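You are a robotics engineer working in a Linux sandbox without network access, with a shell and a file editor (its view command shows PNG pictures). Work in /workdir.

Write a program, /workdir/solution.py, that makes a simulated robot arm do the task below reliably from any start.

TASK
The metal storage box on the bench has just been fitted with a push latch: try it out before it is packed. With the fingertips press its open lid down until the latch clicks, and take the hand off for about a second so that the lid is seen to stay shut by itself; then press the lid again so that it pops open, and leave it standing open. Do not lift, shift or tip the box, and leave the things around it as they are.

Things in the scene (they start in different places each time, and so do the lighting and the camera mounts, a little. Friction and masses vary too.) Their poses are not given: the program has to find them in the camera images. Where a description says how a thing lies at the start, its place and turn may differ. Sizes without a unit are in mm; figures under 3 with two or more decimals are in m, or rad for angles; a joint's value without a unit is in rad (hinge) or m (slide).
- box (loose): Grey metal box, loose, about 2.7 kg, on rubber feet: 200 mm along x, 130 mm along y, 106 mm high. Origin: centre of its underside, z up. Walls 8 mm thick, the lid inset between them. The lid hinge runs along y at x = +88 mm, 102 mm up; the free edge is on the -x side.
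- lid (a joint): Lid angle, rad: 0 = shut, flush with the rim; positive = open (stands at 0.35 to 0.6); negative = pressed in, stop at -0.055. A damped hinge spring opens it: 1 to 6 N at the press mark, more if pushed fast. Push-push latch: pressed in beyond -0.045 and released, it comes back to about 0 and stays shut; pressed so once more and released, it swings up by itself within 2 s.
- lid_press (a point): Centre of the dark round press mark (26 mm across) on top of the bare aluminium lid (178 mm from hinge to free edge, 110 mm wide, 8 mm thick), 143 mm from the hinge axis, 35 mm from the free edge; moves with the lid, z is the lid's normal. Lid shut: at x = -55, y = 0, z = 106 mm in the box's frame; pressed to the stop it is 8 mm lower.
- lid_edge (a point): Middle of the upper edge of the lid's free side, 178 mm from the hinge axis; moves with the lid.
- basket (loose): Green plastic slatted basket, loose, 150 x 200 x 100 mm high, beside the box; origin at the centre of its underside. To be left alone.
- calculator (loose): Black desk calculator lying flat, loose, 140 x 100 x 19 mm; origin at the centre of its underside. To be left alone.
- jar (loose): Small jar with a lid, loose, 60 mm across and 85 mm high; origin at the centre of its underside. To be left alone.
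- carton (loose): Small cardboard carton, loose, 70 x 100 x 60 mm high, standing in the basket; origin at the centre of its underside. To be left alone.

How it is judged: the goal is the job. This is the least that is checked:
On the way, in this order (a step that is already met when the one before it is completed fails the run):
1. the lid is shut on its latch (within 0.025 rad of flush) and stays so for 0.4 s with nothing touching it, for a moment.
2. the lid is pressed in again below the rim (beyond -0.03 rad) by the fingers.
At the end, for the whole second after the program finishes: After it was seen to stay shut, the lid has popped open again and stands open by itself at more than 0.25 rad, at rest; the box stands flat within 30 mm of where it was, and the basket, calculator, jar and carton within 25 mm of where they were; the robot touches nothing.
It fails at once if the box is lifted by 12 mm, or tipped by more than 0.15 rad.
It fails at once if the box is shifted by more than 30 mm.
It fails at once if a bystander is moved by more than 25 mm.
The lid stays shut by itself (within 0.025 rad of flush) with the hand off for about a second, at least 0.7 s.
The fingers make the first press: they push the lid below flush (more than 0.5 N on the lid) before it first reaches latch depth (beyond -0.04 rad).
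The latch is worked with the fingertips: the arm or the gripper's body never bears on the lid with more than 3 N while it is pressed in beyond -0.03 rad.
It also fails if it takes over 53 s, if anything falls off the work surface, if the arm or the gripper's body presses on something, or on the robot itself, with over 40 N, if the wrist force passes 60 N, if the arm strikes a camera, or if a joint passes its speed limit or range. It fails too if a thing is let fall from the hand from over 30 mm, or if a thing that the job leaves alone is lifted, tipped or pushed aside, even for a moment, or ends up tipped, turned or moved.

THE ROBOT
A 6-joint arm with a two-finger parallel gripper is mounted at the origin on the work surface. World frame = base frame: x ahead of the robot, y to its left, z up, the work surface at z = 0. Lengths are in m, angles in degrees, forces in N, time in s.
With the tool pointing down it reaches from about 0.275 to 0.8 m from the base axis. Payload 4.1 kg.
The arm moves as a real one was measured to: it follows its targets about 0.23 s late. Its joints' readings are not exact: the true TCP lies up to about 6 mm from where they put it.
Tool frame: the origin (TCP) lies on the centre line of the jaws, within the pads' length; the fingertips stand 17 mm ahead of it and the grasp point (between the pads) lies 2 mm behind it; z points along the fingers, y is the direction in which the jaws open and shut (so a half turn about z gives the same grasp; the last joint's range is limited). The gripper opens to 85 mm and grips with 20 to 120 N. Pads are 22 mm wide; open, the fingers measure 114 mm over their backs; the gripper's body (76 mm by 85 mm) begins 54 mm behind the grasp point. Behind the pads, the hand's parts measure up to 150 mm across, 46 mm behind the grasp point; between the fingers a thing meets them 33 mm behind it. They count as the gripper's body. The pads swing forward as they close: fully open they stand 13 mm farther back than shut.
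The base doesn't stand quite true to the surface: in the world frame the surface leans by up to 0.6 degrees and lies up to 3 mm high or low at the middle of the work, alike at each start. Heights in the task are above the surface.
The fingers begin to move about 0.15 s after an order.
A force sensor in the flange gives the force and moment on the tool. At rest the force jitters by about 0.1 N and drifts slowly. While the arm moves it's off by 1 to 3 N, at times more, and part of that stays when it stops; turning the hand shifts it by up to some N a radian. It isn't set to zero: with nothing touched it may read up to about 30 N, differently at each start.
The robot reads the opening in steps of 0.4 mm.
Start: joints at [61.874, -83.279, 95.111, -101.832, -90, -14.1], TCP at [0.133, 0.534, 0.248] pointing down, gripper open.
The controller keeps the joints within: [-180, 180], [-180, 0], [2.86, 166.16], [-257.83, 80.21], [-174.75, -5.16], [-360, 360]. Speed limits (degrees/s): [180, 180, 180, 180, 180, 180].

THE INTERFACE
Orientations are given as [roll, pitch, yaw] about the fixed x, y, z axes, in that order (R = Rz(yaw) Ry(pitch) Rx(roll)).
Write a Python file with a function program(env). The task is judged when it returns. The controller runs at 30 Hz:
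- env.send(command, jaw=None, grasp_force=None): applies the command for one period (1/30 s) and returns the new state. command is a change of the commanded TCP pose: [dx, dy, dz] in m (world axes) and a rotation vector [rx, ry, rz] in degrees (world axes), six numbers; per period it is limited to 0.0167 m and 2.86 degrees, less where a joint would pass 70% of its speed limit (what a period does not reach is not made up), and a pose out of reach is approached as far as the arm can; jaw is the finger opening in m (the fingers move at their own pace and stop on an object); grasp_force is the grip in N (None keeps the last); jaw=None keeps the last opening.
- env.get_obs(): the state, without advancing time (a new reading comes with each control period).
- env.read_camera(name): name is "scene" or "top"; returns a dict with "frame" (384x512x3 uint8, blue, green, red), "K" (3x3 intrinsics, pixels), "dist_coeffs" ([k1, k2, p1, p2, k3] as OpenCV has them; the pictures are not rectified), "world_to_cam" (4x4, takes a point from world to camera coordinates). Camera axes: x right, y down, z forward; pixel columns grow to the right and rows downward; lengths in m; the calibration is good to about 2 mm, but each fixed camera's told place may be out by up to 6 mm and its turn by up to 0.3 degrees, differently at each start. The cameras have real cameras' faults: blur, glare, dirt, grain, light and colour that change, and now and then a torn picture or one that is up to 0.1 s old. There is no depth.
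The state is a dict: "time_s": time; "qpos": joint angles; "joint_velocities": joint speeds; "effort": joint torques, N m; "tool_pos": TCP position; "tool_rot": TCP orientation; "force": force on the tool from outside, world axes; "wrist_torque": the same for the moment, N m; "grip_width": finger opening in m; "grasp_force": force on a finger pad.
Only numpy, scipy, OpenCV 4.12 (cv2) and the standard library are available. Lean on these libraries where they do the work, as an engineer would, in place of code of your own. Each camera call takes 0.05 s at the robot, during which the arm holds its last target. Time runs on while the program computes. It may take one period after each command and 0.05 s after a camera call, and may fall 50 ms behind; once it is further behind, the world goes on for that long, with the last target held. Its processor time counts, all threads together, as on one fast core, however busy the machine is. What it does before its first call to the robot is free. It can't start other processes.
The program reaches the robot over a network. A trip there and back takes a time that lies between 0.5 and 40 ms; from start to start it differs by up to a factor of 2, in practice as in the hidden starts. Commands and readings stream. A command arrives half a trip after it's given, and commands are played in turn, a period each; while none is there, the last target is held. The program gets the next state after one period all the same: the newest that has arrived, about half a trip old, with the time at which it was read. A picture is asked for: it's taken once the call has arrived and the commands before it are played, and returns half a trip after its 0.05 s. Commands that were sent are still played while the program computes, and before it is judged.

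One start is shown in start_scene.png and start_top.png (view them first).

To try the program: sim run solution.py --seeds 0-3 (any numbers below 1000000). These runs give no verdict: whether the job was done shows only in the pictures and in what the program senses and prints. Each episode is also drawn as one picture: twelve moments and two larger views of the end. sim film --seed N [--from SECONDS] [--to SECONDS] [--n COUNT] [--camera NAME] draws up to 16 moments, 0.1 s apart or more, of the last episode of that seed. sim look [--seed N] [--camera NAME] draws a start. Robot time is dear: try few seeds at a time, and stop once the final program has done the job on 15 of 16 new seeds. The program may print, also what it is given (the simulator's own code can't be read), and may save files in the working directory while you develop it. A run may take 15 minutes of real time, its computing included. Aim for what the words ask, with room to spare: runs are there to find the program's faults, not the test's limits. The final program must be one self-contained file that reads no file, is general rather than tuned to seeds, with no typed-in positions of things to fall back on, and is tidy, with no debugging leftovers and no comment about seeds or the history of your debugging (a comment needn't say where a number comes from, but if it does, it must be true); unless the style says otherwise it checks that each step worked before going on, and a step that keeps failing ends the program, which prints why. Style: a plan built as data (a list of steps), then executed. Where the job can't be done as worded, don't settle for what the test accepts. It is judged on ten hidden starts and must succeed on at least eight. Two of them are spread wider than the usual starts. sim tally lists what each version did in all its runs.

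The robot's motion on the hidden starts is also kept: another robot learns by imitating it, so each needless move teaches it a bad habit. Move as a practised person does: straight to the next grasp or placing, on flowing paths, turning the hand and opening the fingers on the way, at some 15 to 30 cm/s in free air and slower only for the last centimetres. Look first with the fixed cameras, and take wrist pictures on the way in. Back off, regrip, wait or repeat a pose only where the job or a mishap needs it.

View /workdir/start_scene.png

View /workdir/start_top.png

```bash
cd /workdir; ls -la; sim --help; sim run --help; sim look --help; nproc; python3 -V
```

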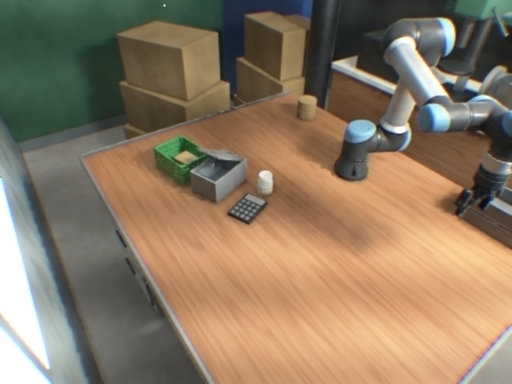

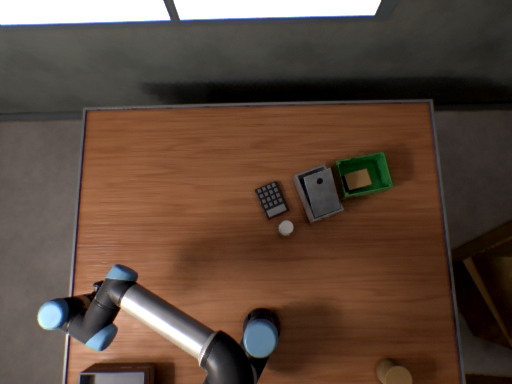

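```text
total 472
drwxr-xr-x  3 agent agent   4096 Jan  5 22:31 .
drwxr-xr-x 23 root  root    4096 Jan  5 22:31 ..
drwxr-xr-x  2 agent agent   4096 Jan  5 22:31 pics
-rw-r--r--  1 agent agent 247807 Jan  1  1970 start_scene.png
-rw-r--r--  1 agent agent 218179 Jan  1  1970 start_top.png
usage: sim [-h] {run,look,film,tally} ...

positional arguments:
  {run,look,film,tally}

options:
  -h, --help            show this help message and exit
usage: sim run [-h] [--seeds SEEDS] [--film] program

positional arguments:
  program

options:
  -h, --help     show this help message and exit
  --seeds SEEDS
  --film
usage: sim look [-h] [--seed SEED] [--camera CAMERA]

options:
  -h, --help       show this help message and exit
  --seed SEED
  --camera CAMERA
4
Python 3.13.15
```

```bash
cd /workdir; mkdir -p data; cat > cap.py <<'E'
import numpy as np, pickle, os, time
def program(env):
    o=env.get_obs()
    d={'obs':o,'scene':[], 'top':[]}
    for i in range(5):
        for c in ('top','scene'):
            d[c].append(env.read_camera(c))
    print(o, env.get_obs()['time_s'])
    for c in ('top','scene'):
        print({k:v for k,v in d[c][0].items() if k!='frame'})
    n='/workdir/data/%d.pkl'%time.time_ns()
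    pickle.dump(d,open(n,'wb')); print(n)
E
time sim run cap.py --seeds 0-3; ls data pics; sim look --seed 5; sim tally
```

```text
seed 0: ran (1.81 s)
  peaks (forces smoothed over 0.04 s; joint_speed as a share of its limit): {'wrist_N': 0.02, 'joint_speed': 0.0}
  printed:
    {'time_s': 0.0, 'qpos': array([  61.87256638,  -83.28010307,   95.11282746, -101.83155975,
            -90.00021046,  -14.10301235]), 'joint_velocities': array([ 0.0233988 , -0.00860333, -0.1367124 ,  0.01936824, -0.11523182,
            0.00127186]), 'effort': array([ 2.49444552e-01, -2.84995773e+01, -2.25708185e+01, -2.49809154e+00,
            7.43658152e-03,  5.36405842e-03]), 'tool_pos': array([0.13328746, 0.53357486, 0.24829665]), 'tool_rot': array([-1.79999920e+02,  1.18081814e-03,  7.59755787e+01]), 'force': array([ 3.24796222,  5.93092352, -9.91441555]), 'wrist_torque': array([ 0.1565473 , -0.1967208 , -0.06549977]), 'grasp_force': 0.0, 'grip_width': 0.08532000000000001} 0.5083
    {'K': array([[347.904,   0.   , 258.196],
           [  0.   , 347.456, 191.476],
           [  0.   ,   0.   ,   1.   ]]), 'dist_coeffs': array([-5.412e-02,  6.110e-02, -9.800e-04, -9.000e-05, -2.060e-02]), 'world_to_cam': array([[-0.02345719, -0.99968287, -0.00916037,  0.00926912],
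           [-0.97784816,  0.0248493 , -0.20783526,  0.55648404],
           [ 0.20799698,  0.00408222, -0.97812095,  1.35357862],
           [ 0.        ,  0.        ,  0.        ,  1.        ]])}
    {'K': array([[351.616,   0.   , 255.5  ],
           [  0.   , 351.616, 191.5  ],
           [  0.   ,   0.   ,   1.   ]]), 'dist_coeffs': array([-0.05,  0.06,  0.  ,  0.  ,  0.  ]), 'world_to_cam': array([[-0.80575844,  0.5922088 ,  0.00648691,  0.41424771],
           [ 0.39386938,  0.54401362, -0.74088872, -0.11812748],
           [-0.44228978, -0.59442235, -0.67159647,  1.55165358],
           [ 0.        ,  0.        ,  0.        ,  1.        ]])}
    /workdir/data/1799188335954762406.pkl
seed 1: ran (1.82 s)
  peaks (forces smoothed over 0.04 s; joint_speed as a share of its limit): {'wrist_N': 0.02, 'joint_speed': 0.0}
  printed:
    {'time_s': 0.0, 'qpos': array([  61.87394148,  -83.27872797,   95.11145236, -101.83224729,
            -90.00021046,  -14.10026216]), 'joint_velocities': array([-0.02961679,  0.02876896, -0.12540509,  0.04808476,  0.03229401,
            0.06816535]), 'effort': array([ 2.52436987e-01, -2.85176725e+01, -2.25639888e+01, -2.49604224e+00,
            2.26853604e-02,  1.26947039e-02]), 'tool_pos': array([0.13328088, 0.53358971, 0.24829666]), 'tool_rot': array([1.79999912e+02, 5.13987848e-04, 7.59742036e+01]), 'force': array([ 0.7971089 , -5.87633169, -2.56256155]), 'wrist_torque': array([-0.05920724,  0.02328717, -0.05831468]), 'grasp_force': 0.0, 'grip_width': 0.08532000000000001} 0.5167
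    {'K': array([[347.904,   0.   , 258.196],
           [  0.   , 347.456, 191.476],
           [  0.   ,   0.   ,   1.   ]]), 'dist_coeffs': array([-5.412e-02,  6.110e-02, -9.800e-04, -9.000e-05, -2.060e-02]), 'world_to_cam': array([[-0.03784669, -0.99914767, -0.01647906,  0.03369244],
           [-0.97595736,  0.04050052, -0.2141657 ,  0.55210411],
           [ 0.21465058,  0.0079774 , -0.97665833,  1.3739852 ],
           [ 0.        ,  0.        ,  0.        ,  1.        ]])}
    {'K': array([[351.616,   0.   , 255.5  ],
           [  0.   , 351.616, 191.5  ],
           [  0.   ,   0.   ,   1.   ]]), 'dist_coeffs': array([-0.05,  0.06,  0.  ,  0.  ,  0.  ]), 'world_to_cam': array([[-0.79289454,  0.60934368,  0.00430323,  0.40539093],
           [ 0.40381626,  0.53071909, -0.74516419, -0.13351123],
           [-0.4563449 , -0.5890989 , -0.66686716,  1.52146179],
           [ 0.        ,  0.        ,  0.        ,  1.        ]])}
    /workdir/data/1799188335754640273.pkl
seed 2: ran (1.82 s)
  peaks (forces smoothed over 0.04 s; joint_speed as a share of its limit): {'wrist_N': 0.02, 'joint_speed': 0.0}
  printed:
    {'time_s': 0.0, 'qpos': array([  61.87531658,  -83.27872797,   95.11213991, -101.83155975,
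            -90.00089801,  -14.09888706]), 'joint_velocities': array([-0.03917717, -0.01909674, -0.01118578,  0.07893636, -0.00485366,
           -0.05510024]), 'effort': array([ 2.49494125e-01, -2.85298363e+01, -2.25713578e+01, -2.49836664e+00,
            8.68871083e-03, -1.00958066e-02]), 'tool_pos': array([0.13326743, 0.53358518, 0.24828965]), 'tool_rot': array([1.79999580e+02, 2.01514639e-03, 7.59742036e+01]), 'force': array([-0.24562809, -2.05655263, -8.56741929]), 'wrist_torque': array([ 0.06069264,  0.12312841, -0.03007681]), 'grasp_force': 0.0, 'grip_width': 0.08532000000000001} 0.5167
    {'K': array([[347.904,   0.   , 258.196],
           [  0.   , 347.456, 191.476],
           [  0.   ,   0.   ,   1.   ]]), 'dist_coeffs': array([-5.412e-02,  6.110e-02, -9.800e-04, -9.000e-05, -2.060e-02]), 'world_to_cam': array([[-0.09169389, -0.99577417, -0.00510313,  0.04819626],
           [-0.97308652,  0.0906904 , -0.21184397,  0.55870796],
           [ 0.21141156, -0.01445901, -0.97729018,  1.37892667],
           [ 0.        ,  0.        ,  0.        ,  1.        ]])}
    {'K': array([[351.616,   0.   , 255.5  ],
           [  0.   , 351.616, 191.5  ],
           [  0.   ,   0.   ,   1.   ]]), 'dist_coeffs': array([-0.05,  0.06,  0.  ,  0.  ,  0.  ]), 'world_to_cam': array([[-0.79749529,  0.6029562 , -0.02109675,  0.43513569],
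           [ 0.41158869,  0.51815193, -0.74974217, -0.13119161],
           [-0.44113037, -0.60659904, -0.66139368,  1.55279291],
           [ 0.        ,  0.        ,  0.        ,  1.        ]])}
    /workdir/data/1799188335795761942.pkl
seed 3: ran (1.82 s)
  peaks (forces smoothed over 0.04 s; joint_speed as a share of its limit): {'wrist_N': 0.02, 'joint_speed': 0.0}
  printed:
    {'time_s': 0.0, 'qpos': array([  61.87462903,  -83.27872797,   95.11076481, -101.83155975,
            -89.99814781,  -14.10026216]), 'joint_velocities': array([-0.05180271,  0.05355938, -0.05154818,  0.09419729, -0.06645242,
           -0.03709663]), 'effort': array([ 2.37944547e-01, -2.85502727e+01, -2.25744666e+01, -2.48288515e+00,
            1.52004659e-02, -2.13458554e-03]), 'tool_pos': array([0.13326679, 0.53359651, 0.24830126]), 'tool_rot': array([-1.79998087e+02,  1.14866632e-05,  7.59748912e+01]), 'force': array([2.86698694, 0.14103234, 0.56572426]), 'wrist_torque': array([-0.00072236, -0.03786247, -0.01534541]), 'grasp_force': 0.0, 'grip_width': 0.08532000000000001} 0.5167
    {'K': array([[347.904,   0.   , 258.196],
           [  0.   , 347.456, 191.476],
           [  0.   ,   0.   ,   1.   ]]), 'dist_coeffs': array([-5.412e-02,  6.110e-02, -9.800e-04, -9.000e-05, -2.060e-02]), 'world_to_cam': array([[ 0.02311576, -0.999674  , -0.0108423 ,  0.01013151],
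           [-0.9824026 , -0.02070313, -0.18562466,  0.53718905],
           [ 0.18533968,  0.01494235, -0.9825609 ,  1.39154741],
           [ 0.        ,  0.        ,  0.        ,  1.        ]])}
    {'K': array([[351.616,   0.   , 255.5  ],
           [  0.   , 351.616, 191.5  ],
           [  0.   ,   0.   ,   1.   ]]), 'dist_coeffs': array([-0.05,  0.06,  0.  ,  0.  ,  0.  ]), 'world_to_cam': array([[-0.79908982,  0.6011551 , -0.00824614,  0.43483177],
           [ 0.40531564,  0.52853714, -0.74590061, -0.12639286],
           [-0.44404357, -0.59938387, -0.66600622,  1.54605615],
           [ 0.        ,  0.        ,  0.        ,  1.        ]])}
    /workdir/data/1799188335655798622.pkl
4 run
data:
1799188335655798622.pkl
1799188335754640273.pkl
1799188335795761942.pkl
1799188335954762406.pkl

pics:
picture: /workdir/pics/look_1.png
version 1, cap.py: 4 runs, on seeds 0-3; peak wrist force 0 N, highest fall 0 mm, largest shift of a thing to be left alone 0 mm
The program as it stands hasn't run.

real	0m7.075s
user	0m0.035s
sys	0m0.011s
```

```bash
cd /workdir; sed -i '/print(o,/d; /for c in (.top.,.scene.):$/{n;/print/s/print.*/pass/}' cap.py; cat cap.py; sim run cap.py --seeds 4-11 | grep -E "seed|pkl" ; ls pics
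```

View /workdir/pics/look_1.png

```text
import numpy as np, pickle, os, time
def program(env):
    o=env.get_obs()
    d={'obs':o,'scene':[], 'top':[]}
    for i in range(5):
        for c in ('top','scene'):
            d[c].append(env.read_camera(c))
    for c in ('top','scene'):
        pass
    n='/workdir/data/%d.pkl'%time.time_ns()
    pickle.dump(d,open(n,'wb')); print(n)
seed 4: ran (1.81 s)
    /workdir/data/1799188387667748374.pkl
seed 5: ran (1.82 s)
    /workdir/data/1799188386954272144.pkl
seed 6: ran (1.81 s)
    /workdir/data/1799188387717971010.pkl
seed 7: ran (1.81 s)
    /workdir/data/1799188387960513783.pkl
seed 8: ran (1.81 s)
    /workdir/data/1799188393600008717.pkl
seed 9: ran (1.82 s)
    /workdir/data/1799188394391789743.pkl
seed 10: ran (1.82 s)
    /workdir/data/1799188394830216267.pkl
seed 11: ran (1.81 s)
    /workdir/data/1799188394923122563.pkl
look_1.png
```

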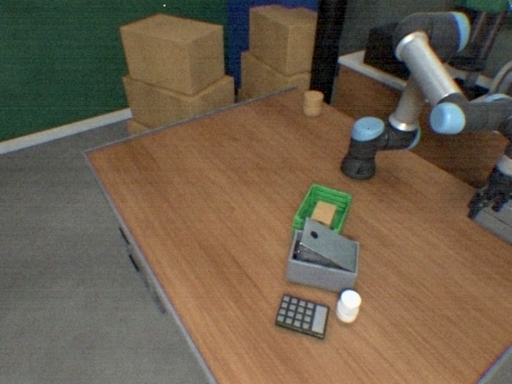

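```bash
cd /workdir/data; i=0; for n in 1799188335954762406 1799188335754640273 1799188335795761942 1799188335655798622 1799188387667748374 1799188386954272144 1799188387717971010 1799188387960513783 1799188393600008717 1799188394391789743 1799188394830216267 1799188394923122563; do mv $n.pkl s$i.pkl; i=$((i+1)); done; cd ..
cat > mont.py <<'E'
import pickle,cv2,numpy as np
for c in ('top','scene'):
    ims=[pickle.load(open(f'data/s{i}.pkl','rb'))[c][0]['frame'] for i in range(12)]
    cv2.imwrite(f'm_{c}.png',np.vstack([np.hstack(ims[i:i+4]) for i in (0,4,8)]))
E
python3 mont.py
```

View /workdir/m_top.png

View /workdir/m_scene.png

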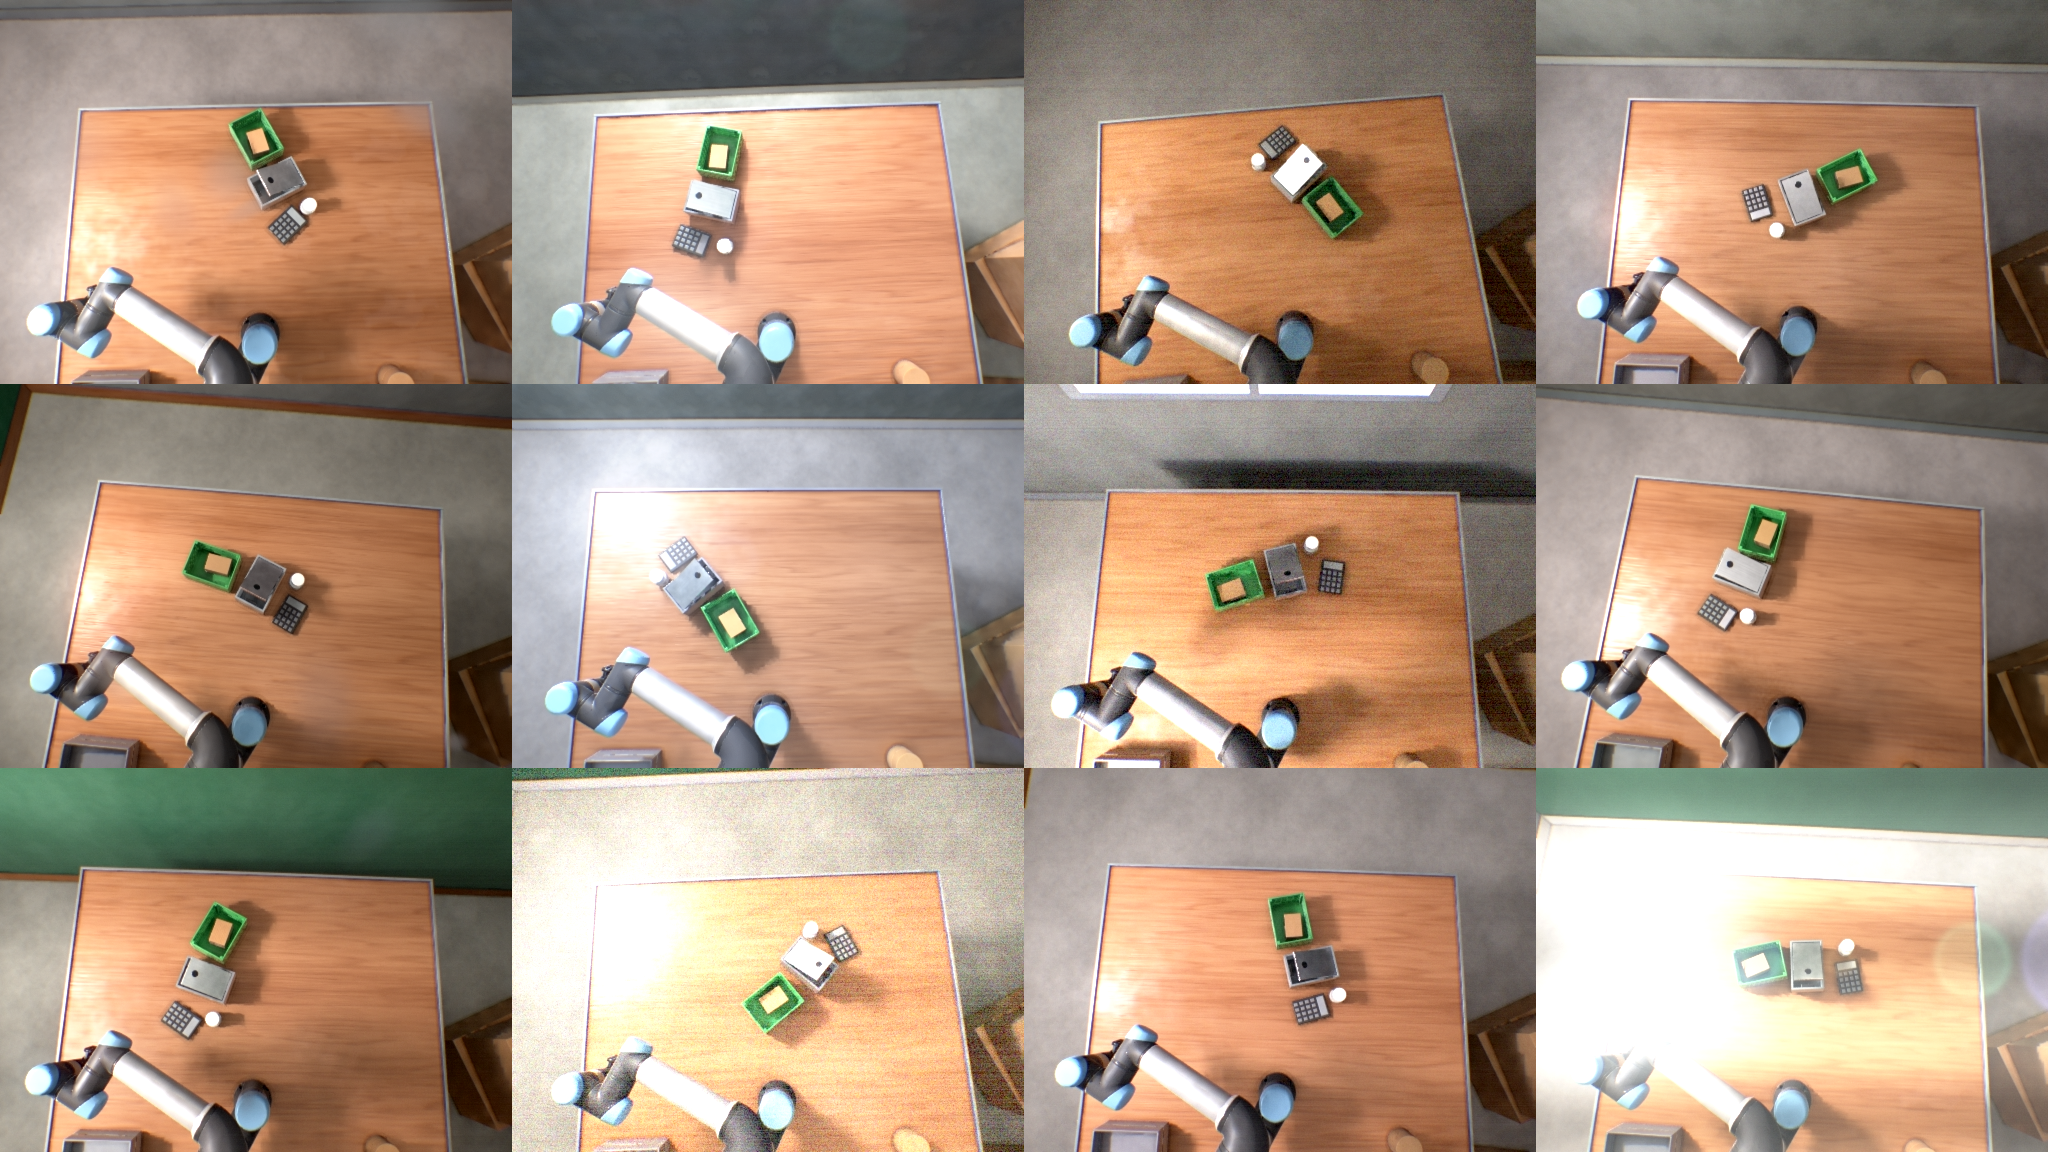

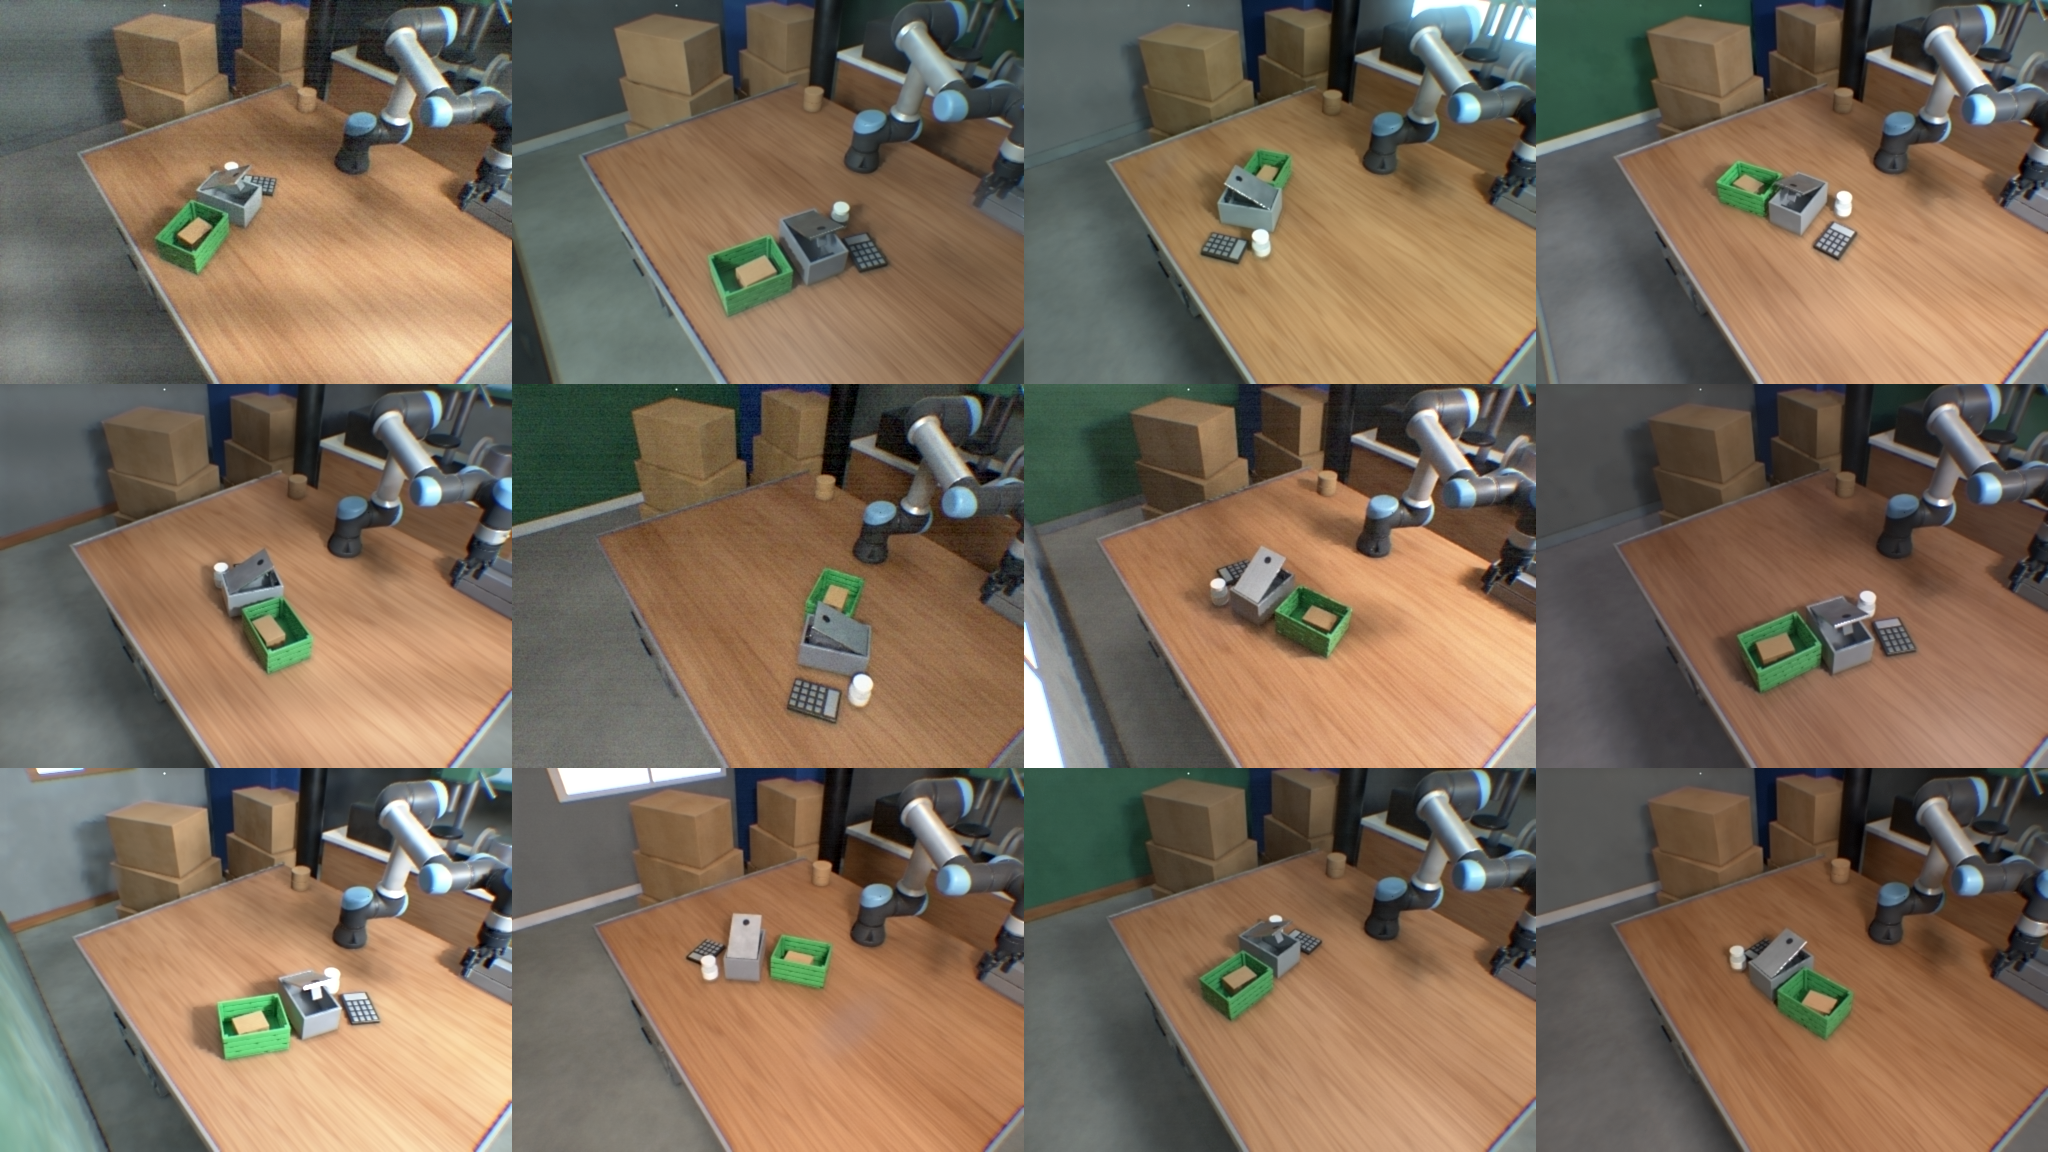

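```bash
cd /workdir; cat > crop.py <<'E'
import pickle,cv2,numpy as np
T=[(277,183),(200,202),(275,172),(266,197),(260,200),(180,201),(262,187),(206,188),(206,212),(297,196),(287,199),(270,197)]
S=[(230,197),(301,247),(226,200),(262,202),(252,200),(323,255),(238,200),(305,250),(310,237),(233,180),(245,180),(245,195)]
rows=[]
for k in (0,6):
  for c,P in (('top',T),('scene',S)):
    r=[]
    for i in range(k,k+6):
        f=np.median([x['frame'] for x in pickle.load(open(f'data/s{i}.pkl','rb'))[c][:3]],0).astype(np.uint8)
        u,v=P[i]; r.append(cv2.resize(f[v-42:v+42,u-42:u+42],None,fx=4,fy=4,interpolation=cv2.INTER_CUBIC))
    rows.append(np.hstack(r))
cv2.imwrite('m.png',np.vstack(rows))
E
python3 crop.py
```

View /workdir/m.png

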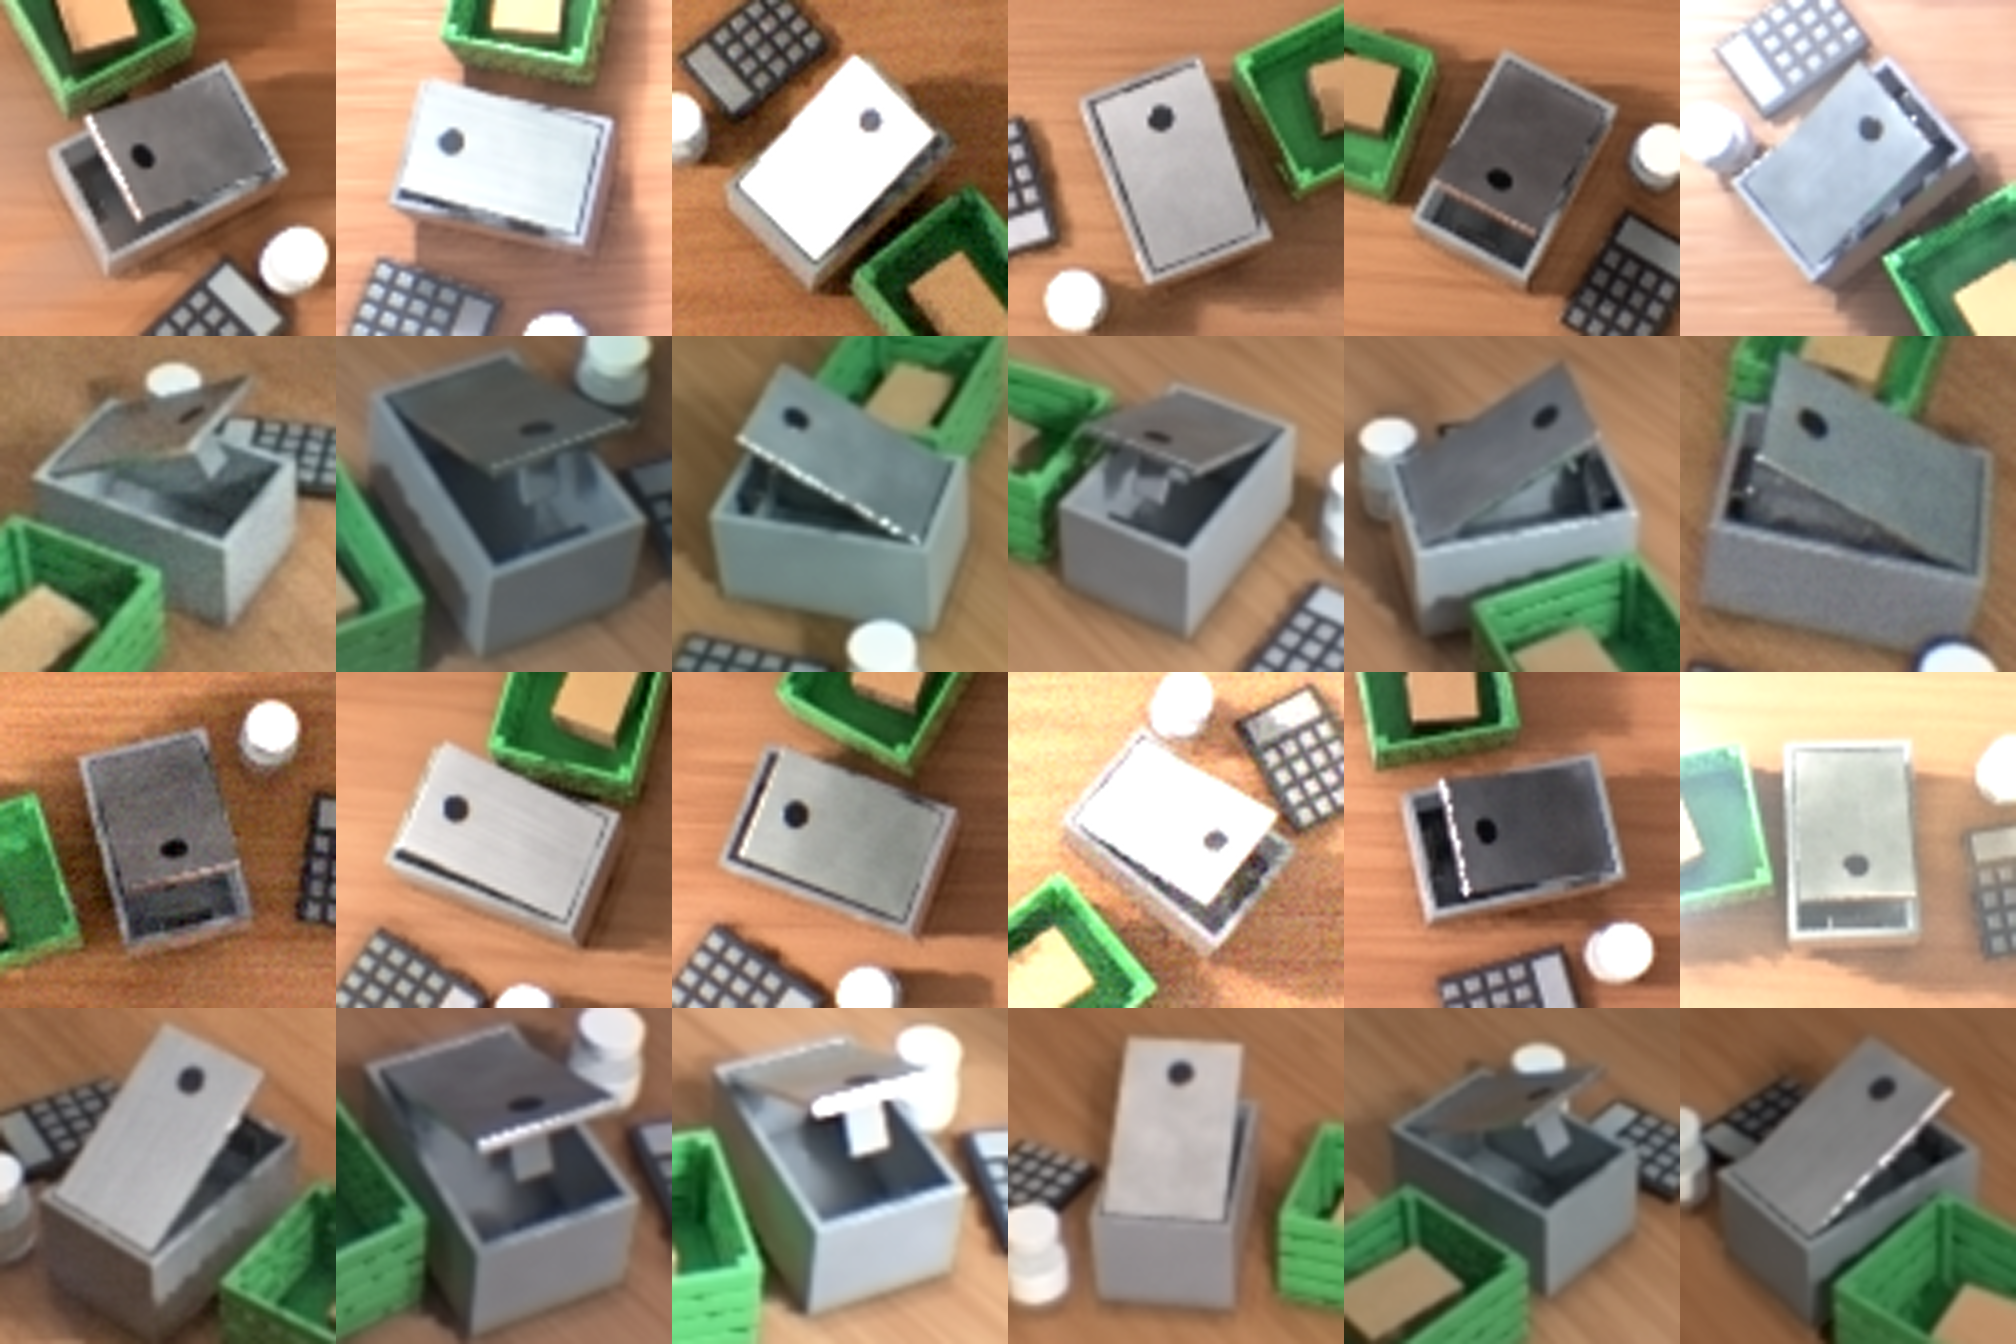

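```bash
cd /workdir; cat > vision.py <<'E'
import cv2
import numpy as np
from scipy import ndimage, optimize

# ---- The box, in its own frame (m, rad) ----
BOX_HALF_X, BOX_HALF_Y, BOX_HEIGHT = 0.100, 0.065, 0.106
HINGE_X, HINGE_Z = 0.088, 0.102
LID_LENGTH, LID_HALF_WIDTH, LID_TOP = 0.178, 0.055, 0.004
MARK_REACH, MARK_RADIUS = 0.143, 0.013
LID_STOP, LID_OPEN_MIN, LID_OPEN_MAX = -0.055, 0.35, 0.60


def lid_point(angle, reach=MARK_REACH, side=0.0, above=0.0):
    """Box-frame place of a point on (or above) the lid's top face; arguments broadcast."""
    cos, sin, up = np.cos(angle), np.sin(angle), LID_TOP + above
    return np.stack(np.broadcast_arrays(HINGE_X - reach * cos + up * sin, side,
                                        HINGE_Z + reach * sin + up * cos), axis=-1)


def turned(points, yaw):
    """Points turned about the vertical; arguments broadcast."""
    x, y, z = np.moveaxis(points, -1, 0)
    cos, sin = np.cos(yaw), np.sin(yaw)
    return np.stack(np.broadcast_arrays(cos * x - sin * y, sin * x + cos * y, z), axis=-1)


def pieces(start, end, length=0.016):
    """A straight edge cut into short pieces: an array (piece, end, coordinate)."""
    knots = np.linspace(start, end, round(np.linalg.norm(np.subtract(end, start)) / length) + 1)
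    return np.stack([knots[:-1], knots[1:]], axis=1)


def body_edges():
    """Pieces of the body's edges, and the normals of the two faces that meet at each."""
    up = np.array([0.0, 0.0, 1.0])
    corners = np.array([[1, -1, 0], [1, 1, 0], [-1, 1, 0], [-1, -1, 0]]) * [BOX_HALF_X, BOX_HALF_Y, 0]
    walls = np.array([[0, -1, 0], [1, 0, 0], [0, 1, 0], [-1, 0, 0]])
    edges, faces = [], []
    for i in range(4):
        a, b, rim = corners[i - 1], corners[i], BOX_HEIGHT * up
        for start, end, other in ((a + rim, b + rim, up), (a, b, -up), (a, a + rim, walls[i - 1])):
            edges.append(pieces(start, end))
            faces += [(walls[i], other)] * len(edges[-1])
    return np.concatenate(edges), np.array(faces)


def lid_edges():
    """Pieces of the outlines of the lid and of its press mark, as (reach, side)."""
    corners = np.array([[0, -1], [0, 1], [1, 1], [1, -1]]) * [LID_LENGTH, LID_HALF_WIDTH]
    phase = np.linspace(0, 2 * np.pi, 13)
    ring = np.c_[MARK_REACH + MARK_RADIUS * np.cos(phase), MARK_RADIUS * np.sin(phase)]
    return np.concatenate([pieces(corners[i - 1], corners[i], 0.012) for i in range(4)]
                          + [np.stack([ring[:-1], ring[1:]], axis=1)])


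BODY_EDGES, BODY_FACES = body_edges()
LID_EDGES = lid_edges()


class View:
    """What one fixed camera sees: a rectified picture and the direction of its edges."""

    def __init__(self, shots):
        K, world_to_cam = shots[0]["K"], shots[0]["world_to_cam"]
        frame = np.median([shot["frame"] for shot in shots], axis=0).astype(np.float32)
        self.image = np.log(cv2.undistort(frame, K, shots[0]["dist_coeffs"]) + 30)
        self.projection = K @ world_to_cam[:3]
        self.eye = np.linalg.inv(world_to_cam)[:3, 3]
        smooth = cv2.GaussianBlur(self.image, None, 0.6)
        grey = smooth.mean(axis=2, keepdims=True)
        smooth = grey + 2 * (smooth - grey)
        gx, gy = (cv2.Scharr(smooth, -1, *order, scale=1 / 32) for order in ((1, 0), (0, 1)))
        xx, yy, xy = (np.einsum("ijk,ijk->ij", a, b) for a, b in ((gx, gx), (gy, gy), (gx, gy)))
        energy = xx + yy + 0.03 ** 2
        contrast = np.sqrt(energy * cv2.GaussianBlur(energy, None, 2.0))
        self.sharp = np.dstack([(yy - xx) / contrast, -2 * xy / contrast])
        self.soft = cv2.GaussianBlur(self.sharp, None, 1.5)

    def project(self, points):
        image = points @ self.projection[:, :3].T + self.projection[:, 3]
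        return image[..., :2] / image[..., 2:]

    def at_height(self, pixels, height):
        rays = np.c_[pixels, np.ones(len(pixels))] @ np.linalg.inv(self.projection[:, :3]).T
        return self.eye + rays * ((height - self.eye[2]) / rays[:, 2])[:, None]

    def dark_spots(self, count):
        grey = cv2.GaussianBlur(self.image.mean(axis=2), None, 1.0)
        ring = cv2.circle(np.zeros((13, 13), np.uint8), (6, 6), 6, 1)
        depth = cv2.erode(grey, ring) - cv2.blur(grey, (3, 3))
        rows, cols = np.nonzero((depth == ndimage.maximum_filter(depth, 7)) & (depth > -0.02))
        spots = np.c_[cols, rows][np.argsort(-depth[rows, cols])]
        places = self.at_height(spots, lid_point(LID_OPEN_MIN)[2])
        return spots[np.hypot(places[:, 0], places[:, 1]) < 0.9][:count]

    def match(self, poses, edges):
        x, y, yaw, angle = np.transpose(poses)
        origin = np.c_[x, y, np.zeros_like(x)]
        eye = turned(self.eye - origin, -yaw)
        middle = BODY_EDGES.mean(axis=1)
        sight = eye[:, None] - middle
        facing = (np.einsum("pek,efk->pef", sight, BODY_FACES) > 0).any(axis=2)
        hinge = lid_point(angle, 0.0)[:, None]
        along = lid_point(angle, 1.0)[:, None] - hinge
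        normal = lid_point(angle, 0.0, above=1.0)[:, None] - hinge
        share = ((hinge - middle) * normal).sum(axis=2) / (sight * normal).sum(axis=2)
        hit = middle + share[..., None] * sight - hinge
        covered = ((share > 0) & (abs(hit[..., 1]) < LID_HALF_WIDTH)
                   & (abs((hit * along).sum(axis=2) - LID_LENGTH / 2) < LID_LENGTH / 2))
        lid = lid_point(angle[:, None, None], LID_EDGES[..., 0], LID_EDGES[..., 1])
        model = np.concatenate([np.broadcast_to(BODY_EDGES, (len(x), *BODY_EDGES.shape)), lid], axis=1)
        seen = np.c_[facing & ~covered, np.ones(lid.shape[:2])]
        ends = self.project(turned(model, yaw[:, None, None]) + origin[:, None, None])
        du, dv = np.moveaxis(ends[:, :, 1] - ends[:, :, 0], -1, 0)
        found = cv2.remap(edges, ends.mean(axis=2).astype(np.float32), None, cv2.INTER_LINEAR)
        length = np.hypot(du, dv) + 1e-6
        agreement = (found[..., 0] * (du ** 2 - dv ** 2) + found[..., 1] * 2 * du * dv) / length ** 2
        return np.average(agreement, axis=1, weights=seen * np.minimum(length, 2.5))


def find_box(top, scene):
    spots = top.dark_spots(8)
    spot, yaw, angle = (a.ravel() for a in np.meshgrid(
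        np.arange(len(spots)), np.radians(np.arange(0, 360, 8)), np.linspace(0.38, 0.57, 3), indexing="ij"))
    mark = turned(lid_point(angle), yaw)
    guesses = np.c_[(top.at_height(spots[spot], mark[:, 2]) - mark)[:, :2], yaw, angle]
    sc = top.match(guesses, top.soft) + scene.match(guesses, scene.soft)
    guess = guesses[np.argmax(sc)]

    def misfit(trials):
        poses, split = trials[:4].T, np.pad(trials[4:].T, ((0, 0), (0, 2)))
        return -(top.match(poses + split, top.sharp) + scene.match(poses - split, scene.sharp)) / 2

    centre, span = np.r_[guess, 0, 0], np.array([0.018, 0.018, 0.15, 0.15, 0.01, 0.01])
    fit = optimize.differential_evolution(misfit, np.c_[centre - span, centre + span], popsize=8, maxiter=45, tol=0.003,
                                          vectorized=True, updating="deferred", polish=False, seed=0)
    far=(np.linalg.norm(guesses[:,:2]-guess[:2],axis=1)>0.05)|(np.cos(guesses[:,2]-guess[2])<0.85)
    return fit.x, -fit.fun, sc.max(), sc[far].max(), spot[np.argmax(sc)], fit.x[:4]-guess
E
cat > tv.py <<'E'
import pickle,sys,time,glob
from vision import *
np.set_printoptions(precision=3,suppress=True,linewidth=200)
cv2.setNumThreads(1)
tiles=[]
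for f in sys.argv[1:]:
    d=pickle.load(open(f,'rb')); t=time.process_time()
    top,scene=View(d['top'][:3]),View(d['scene'][:3]); t1=time.process_time()
    r=find_box(top,scene); print(f,*[np.round(a,3) for a in r],'%.2f %.2f'%(t1-t,time.process_time()-t1))
    p=r[0]; col=[]
    for v,s in ((top,1),(scene,-1)):
        o=np.r_[p[:2]+s*p[4:],0]
        m=np.concatenate([BODY_EDGES,lid_point(p[3],LID_EDGES[...,0],LID_EDGES[...,1])])
        e=v.project(turned(m,p[2])+o); c=e.reshape(-1,2).mean(0).astype(int)-42
        im=cv2.resize(np.clip(np.exp(v.image)-30,0,255).astype(np.uint8)[c[1]:c[1]+84,c[0]:c[0]+84],(336,336),interpolation=cv2.INTER_CUBIC)
        for a in ((e.mean(1)-c+.5)*4): cv2.circle(im,tuple(a.astype(int)),1,(0,0,255),-1)
        col.append(im)
    tiles.append(np.vstack(col))
while len(tiles)%6: tiles.append(tiles[0]*0)
cv2.imwrite('m.png',np.vstack([np.hstack(tiles[i:i+6]) for i in range(0,len(tiles),6)]))
E
OMP_NUM_THREADS=1 OPENBLAS_NUM_THREADS=1 python3 tv.py data/s{0..11}.pkl
```

View /workdir/m.png

```text
data/s0.pkl [ 0.583 -0.08   5.174  0.561  0.005  0.002] 0.816 1.051 0.483 0 [-0.003 -0.003  0.008 -0.009] 0.06 0.34
data/s1.pkl [ 0.521  0.246  4.474  0.456 -0.003  0.004] 0.873 1.102 0.511 0 [0.003 0.    0.006 0.076] 0.05 0.36
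data/s2.pkl [ 0.626 -0.074  2.243  0.45   0.006 -0.003] 0.982 1.164 0.391 0 [-0.004  0.002  0.009 -0.025] 0.05 0.29
data/s3.pkl [ 0.506 -0.009  3.526  0.396  0.001  0.001] 0.95 1.377 0.446 0 [ 0.    -0.001  0.035  0.016] 0.05 0.37
data/s4.pkl [0.519 0.    5.876 0.47  0.001 0.004] 0.838 1.125 0.684 0 [-0.005 -0.003  0.011 -0.005] 0.04 0.31
data/s5.pkl [0.503 0.305 2.265 0.384 0.002 0.005] 0.898 1.1 0.435 0 [-0.003  0.001  0.031 -0.091] 0.06 0.34
data/s6.pkl [ 0.578 -0.019  0.269  0.512 -0.001  0.003] 0.948 1.153 0.415 0 [-0.004 -0.004 -0.011  0.037] 0.06 0.36
data/s7.pkl [0.538 0.231 4.451 0.462 0.003 0.001] 0.924 1.218 0.402 0 [-0.002  0.003 -0.017 -0.013] 0.05 0.35
data/s8.pkl [ 0.464  0.193  4.403  0.541 -0.     0.002] 0.908 1.211 0.514 0 [ 0.002 -0.001  0.074 -0.029] 0.05 0.34
data/s9.pkl [ 0.533 -0.152  0.838  0.489  0.005 -0.   ] 1.044 1.184 0.551 0 [-0.     0.002 -0.    -0.081] 0.05 0.32
data/s10.pkl [ 0.506 -0.12   4.951  0.489 -0.003 -0.002] 0.82 1.101 0.442 0 [0.003 0.007 0.064 0.014] 0.05 0.33
data/s11.pkl [ 0.529 -0.035  0.101  0.388  0.     0.004] 0.848 1.088 0.333 0 [-0.001 -0.003 -0.038  0.008] 0.05 0.31
```

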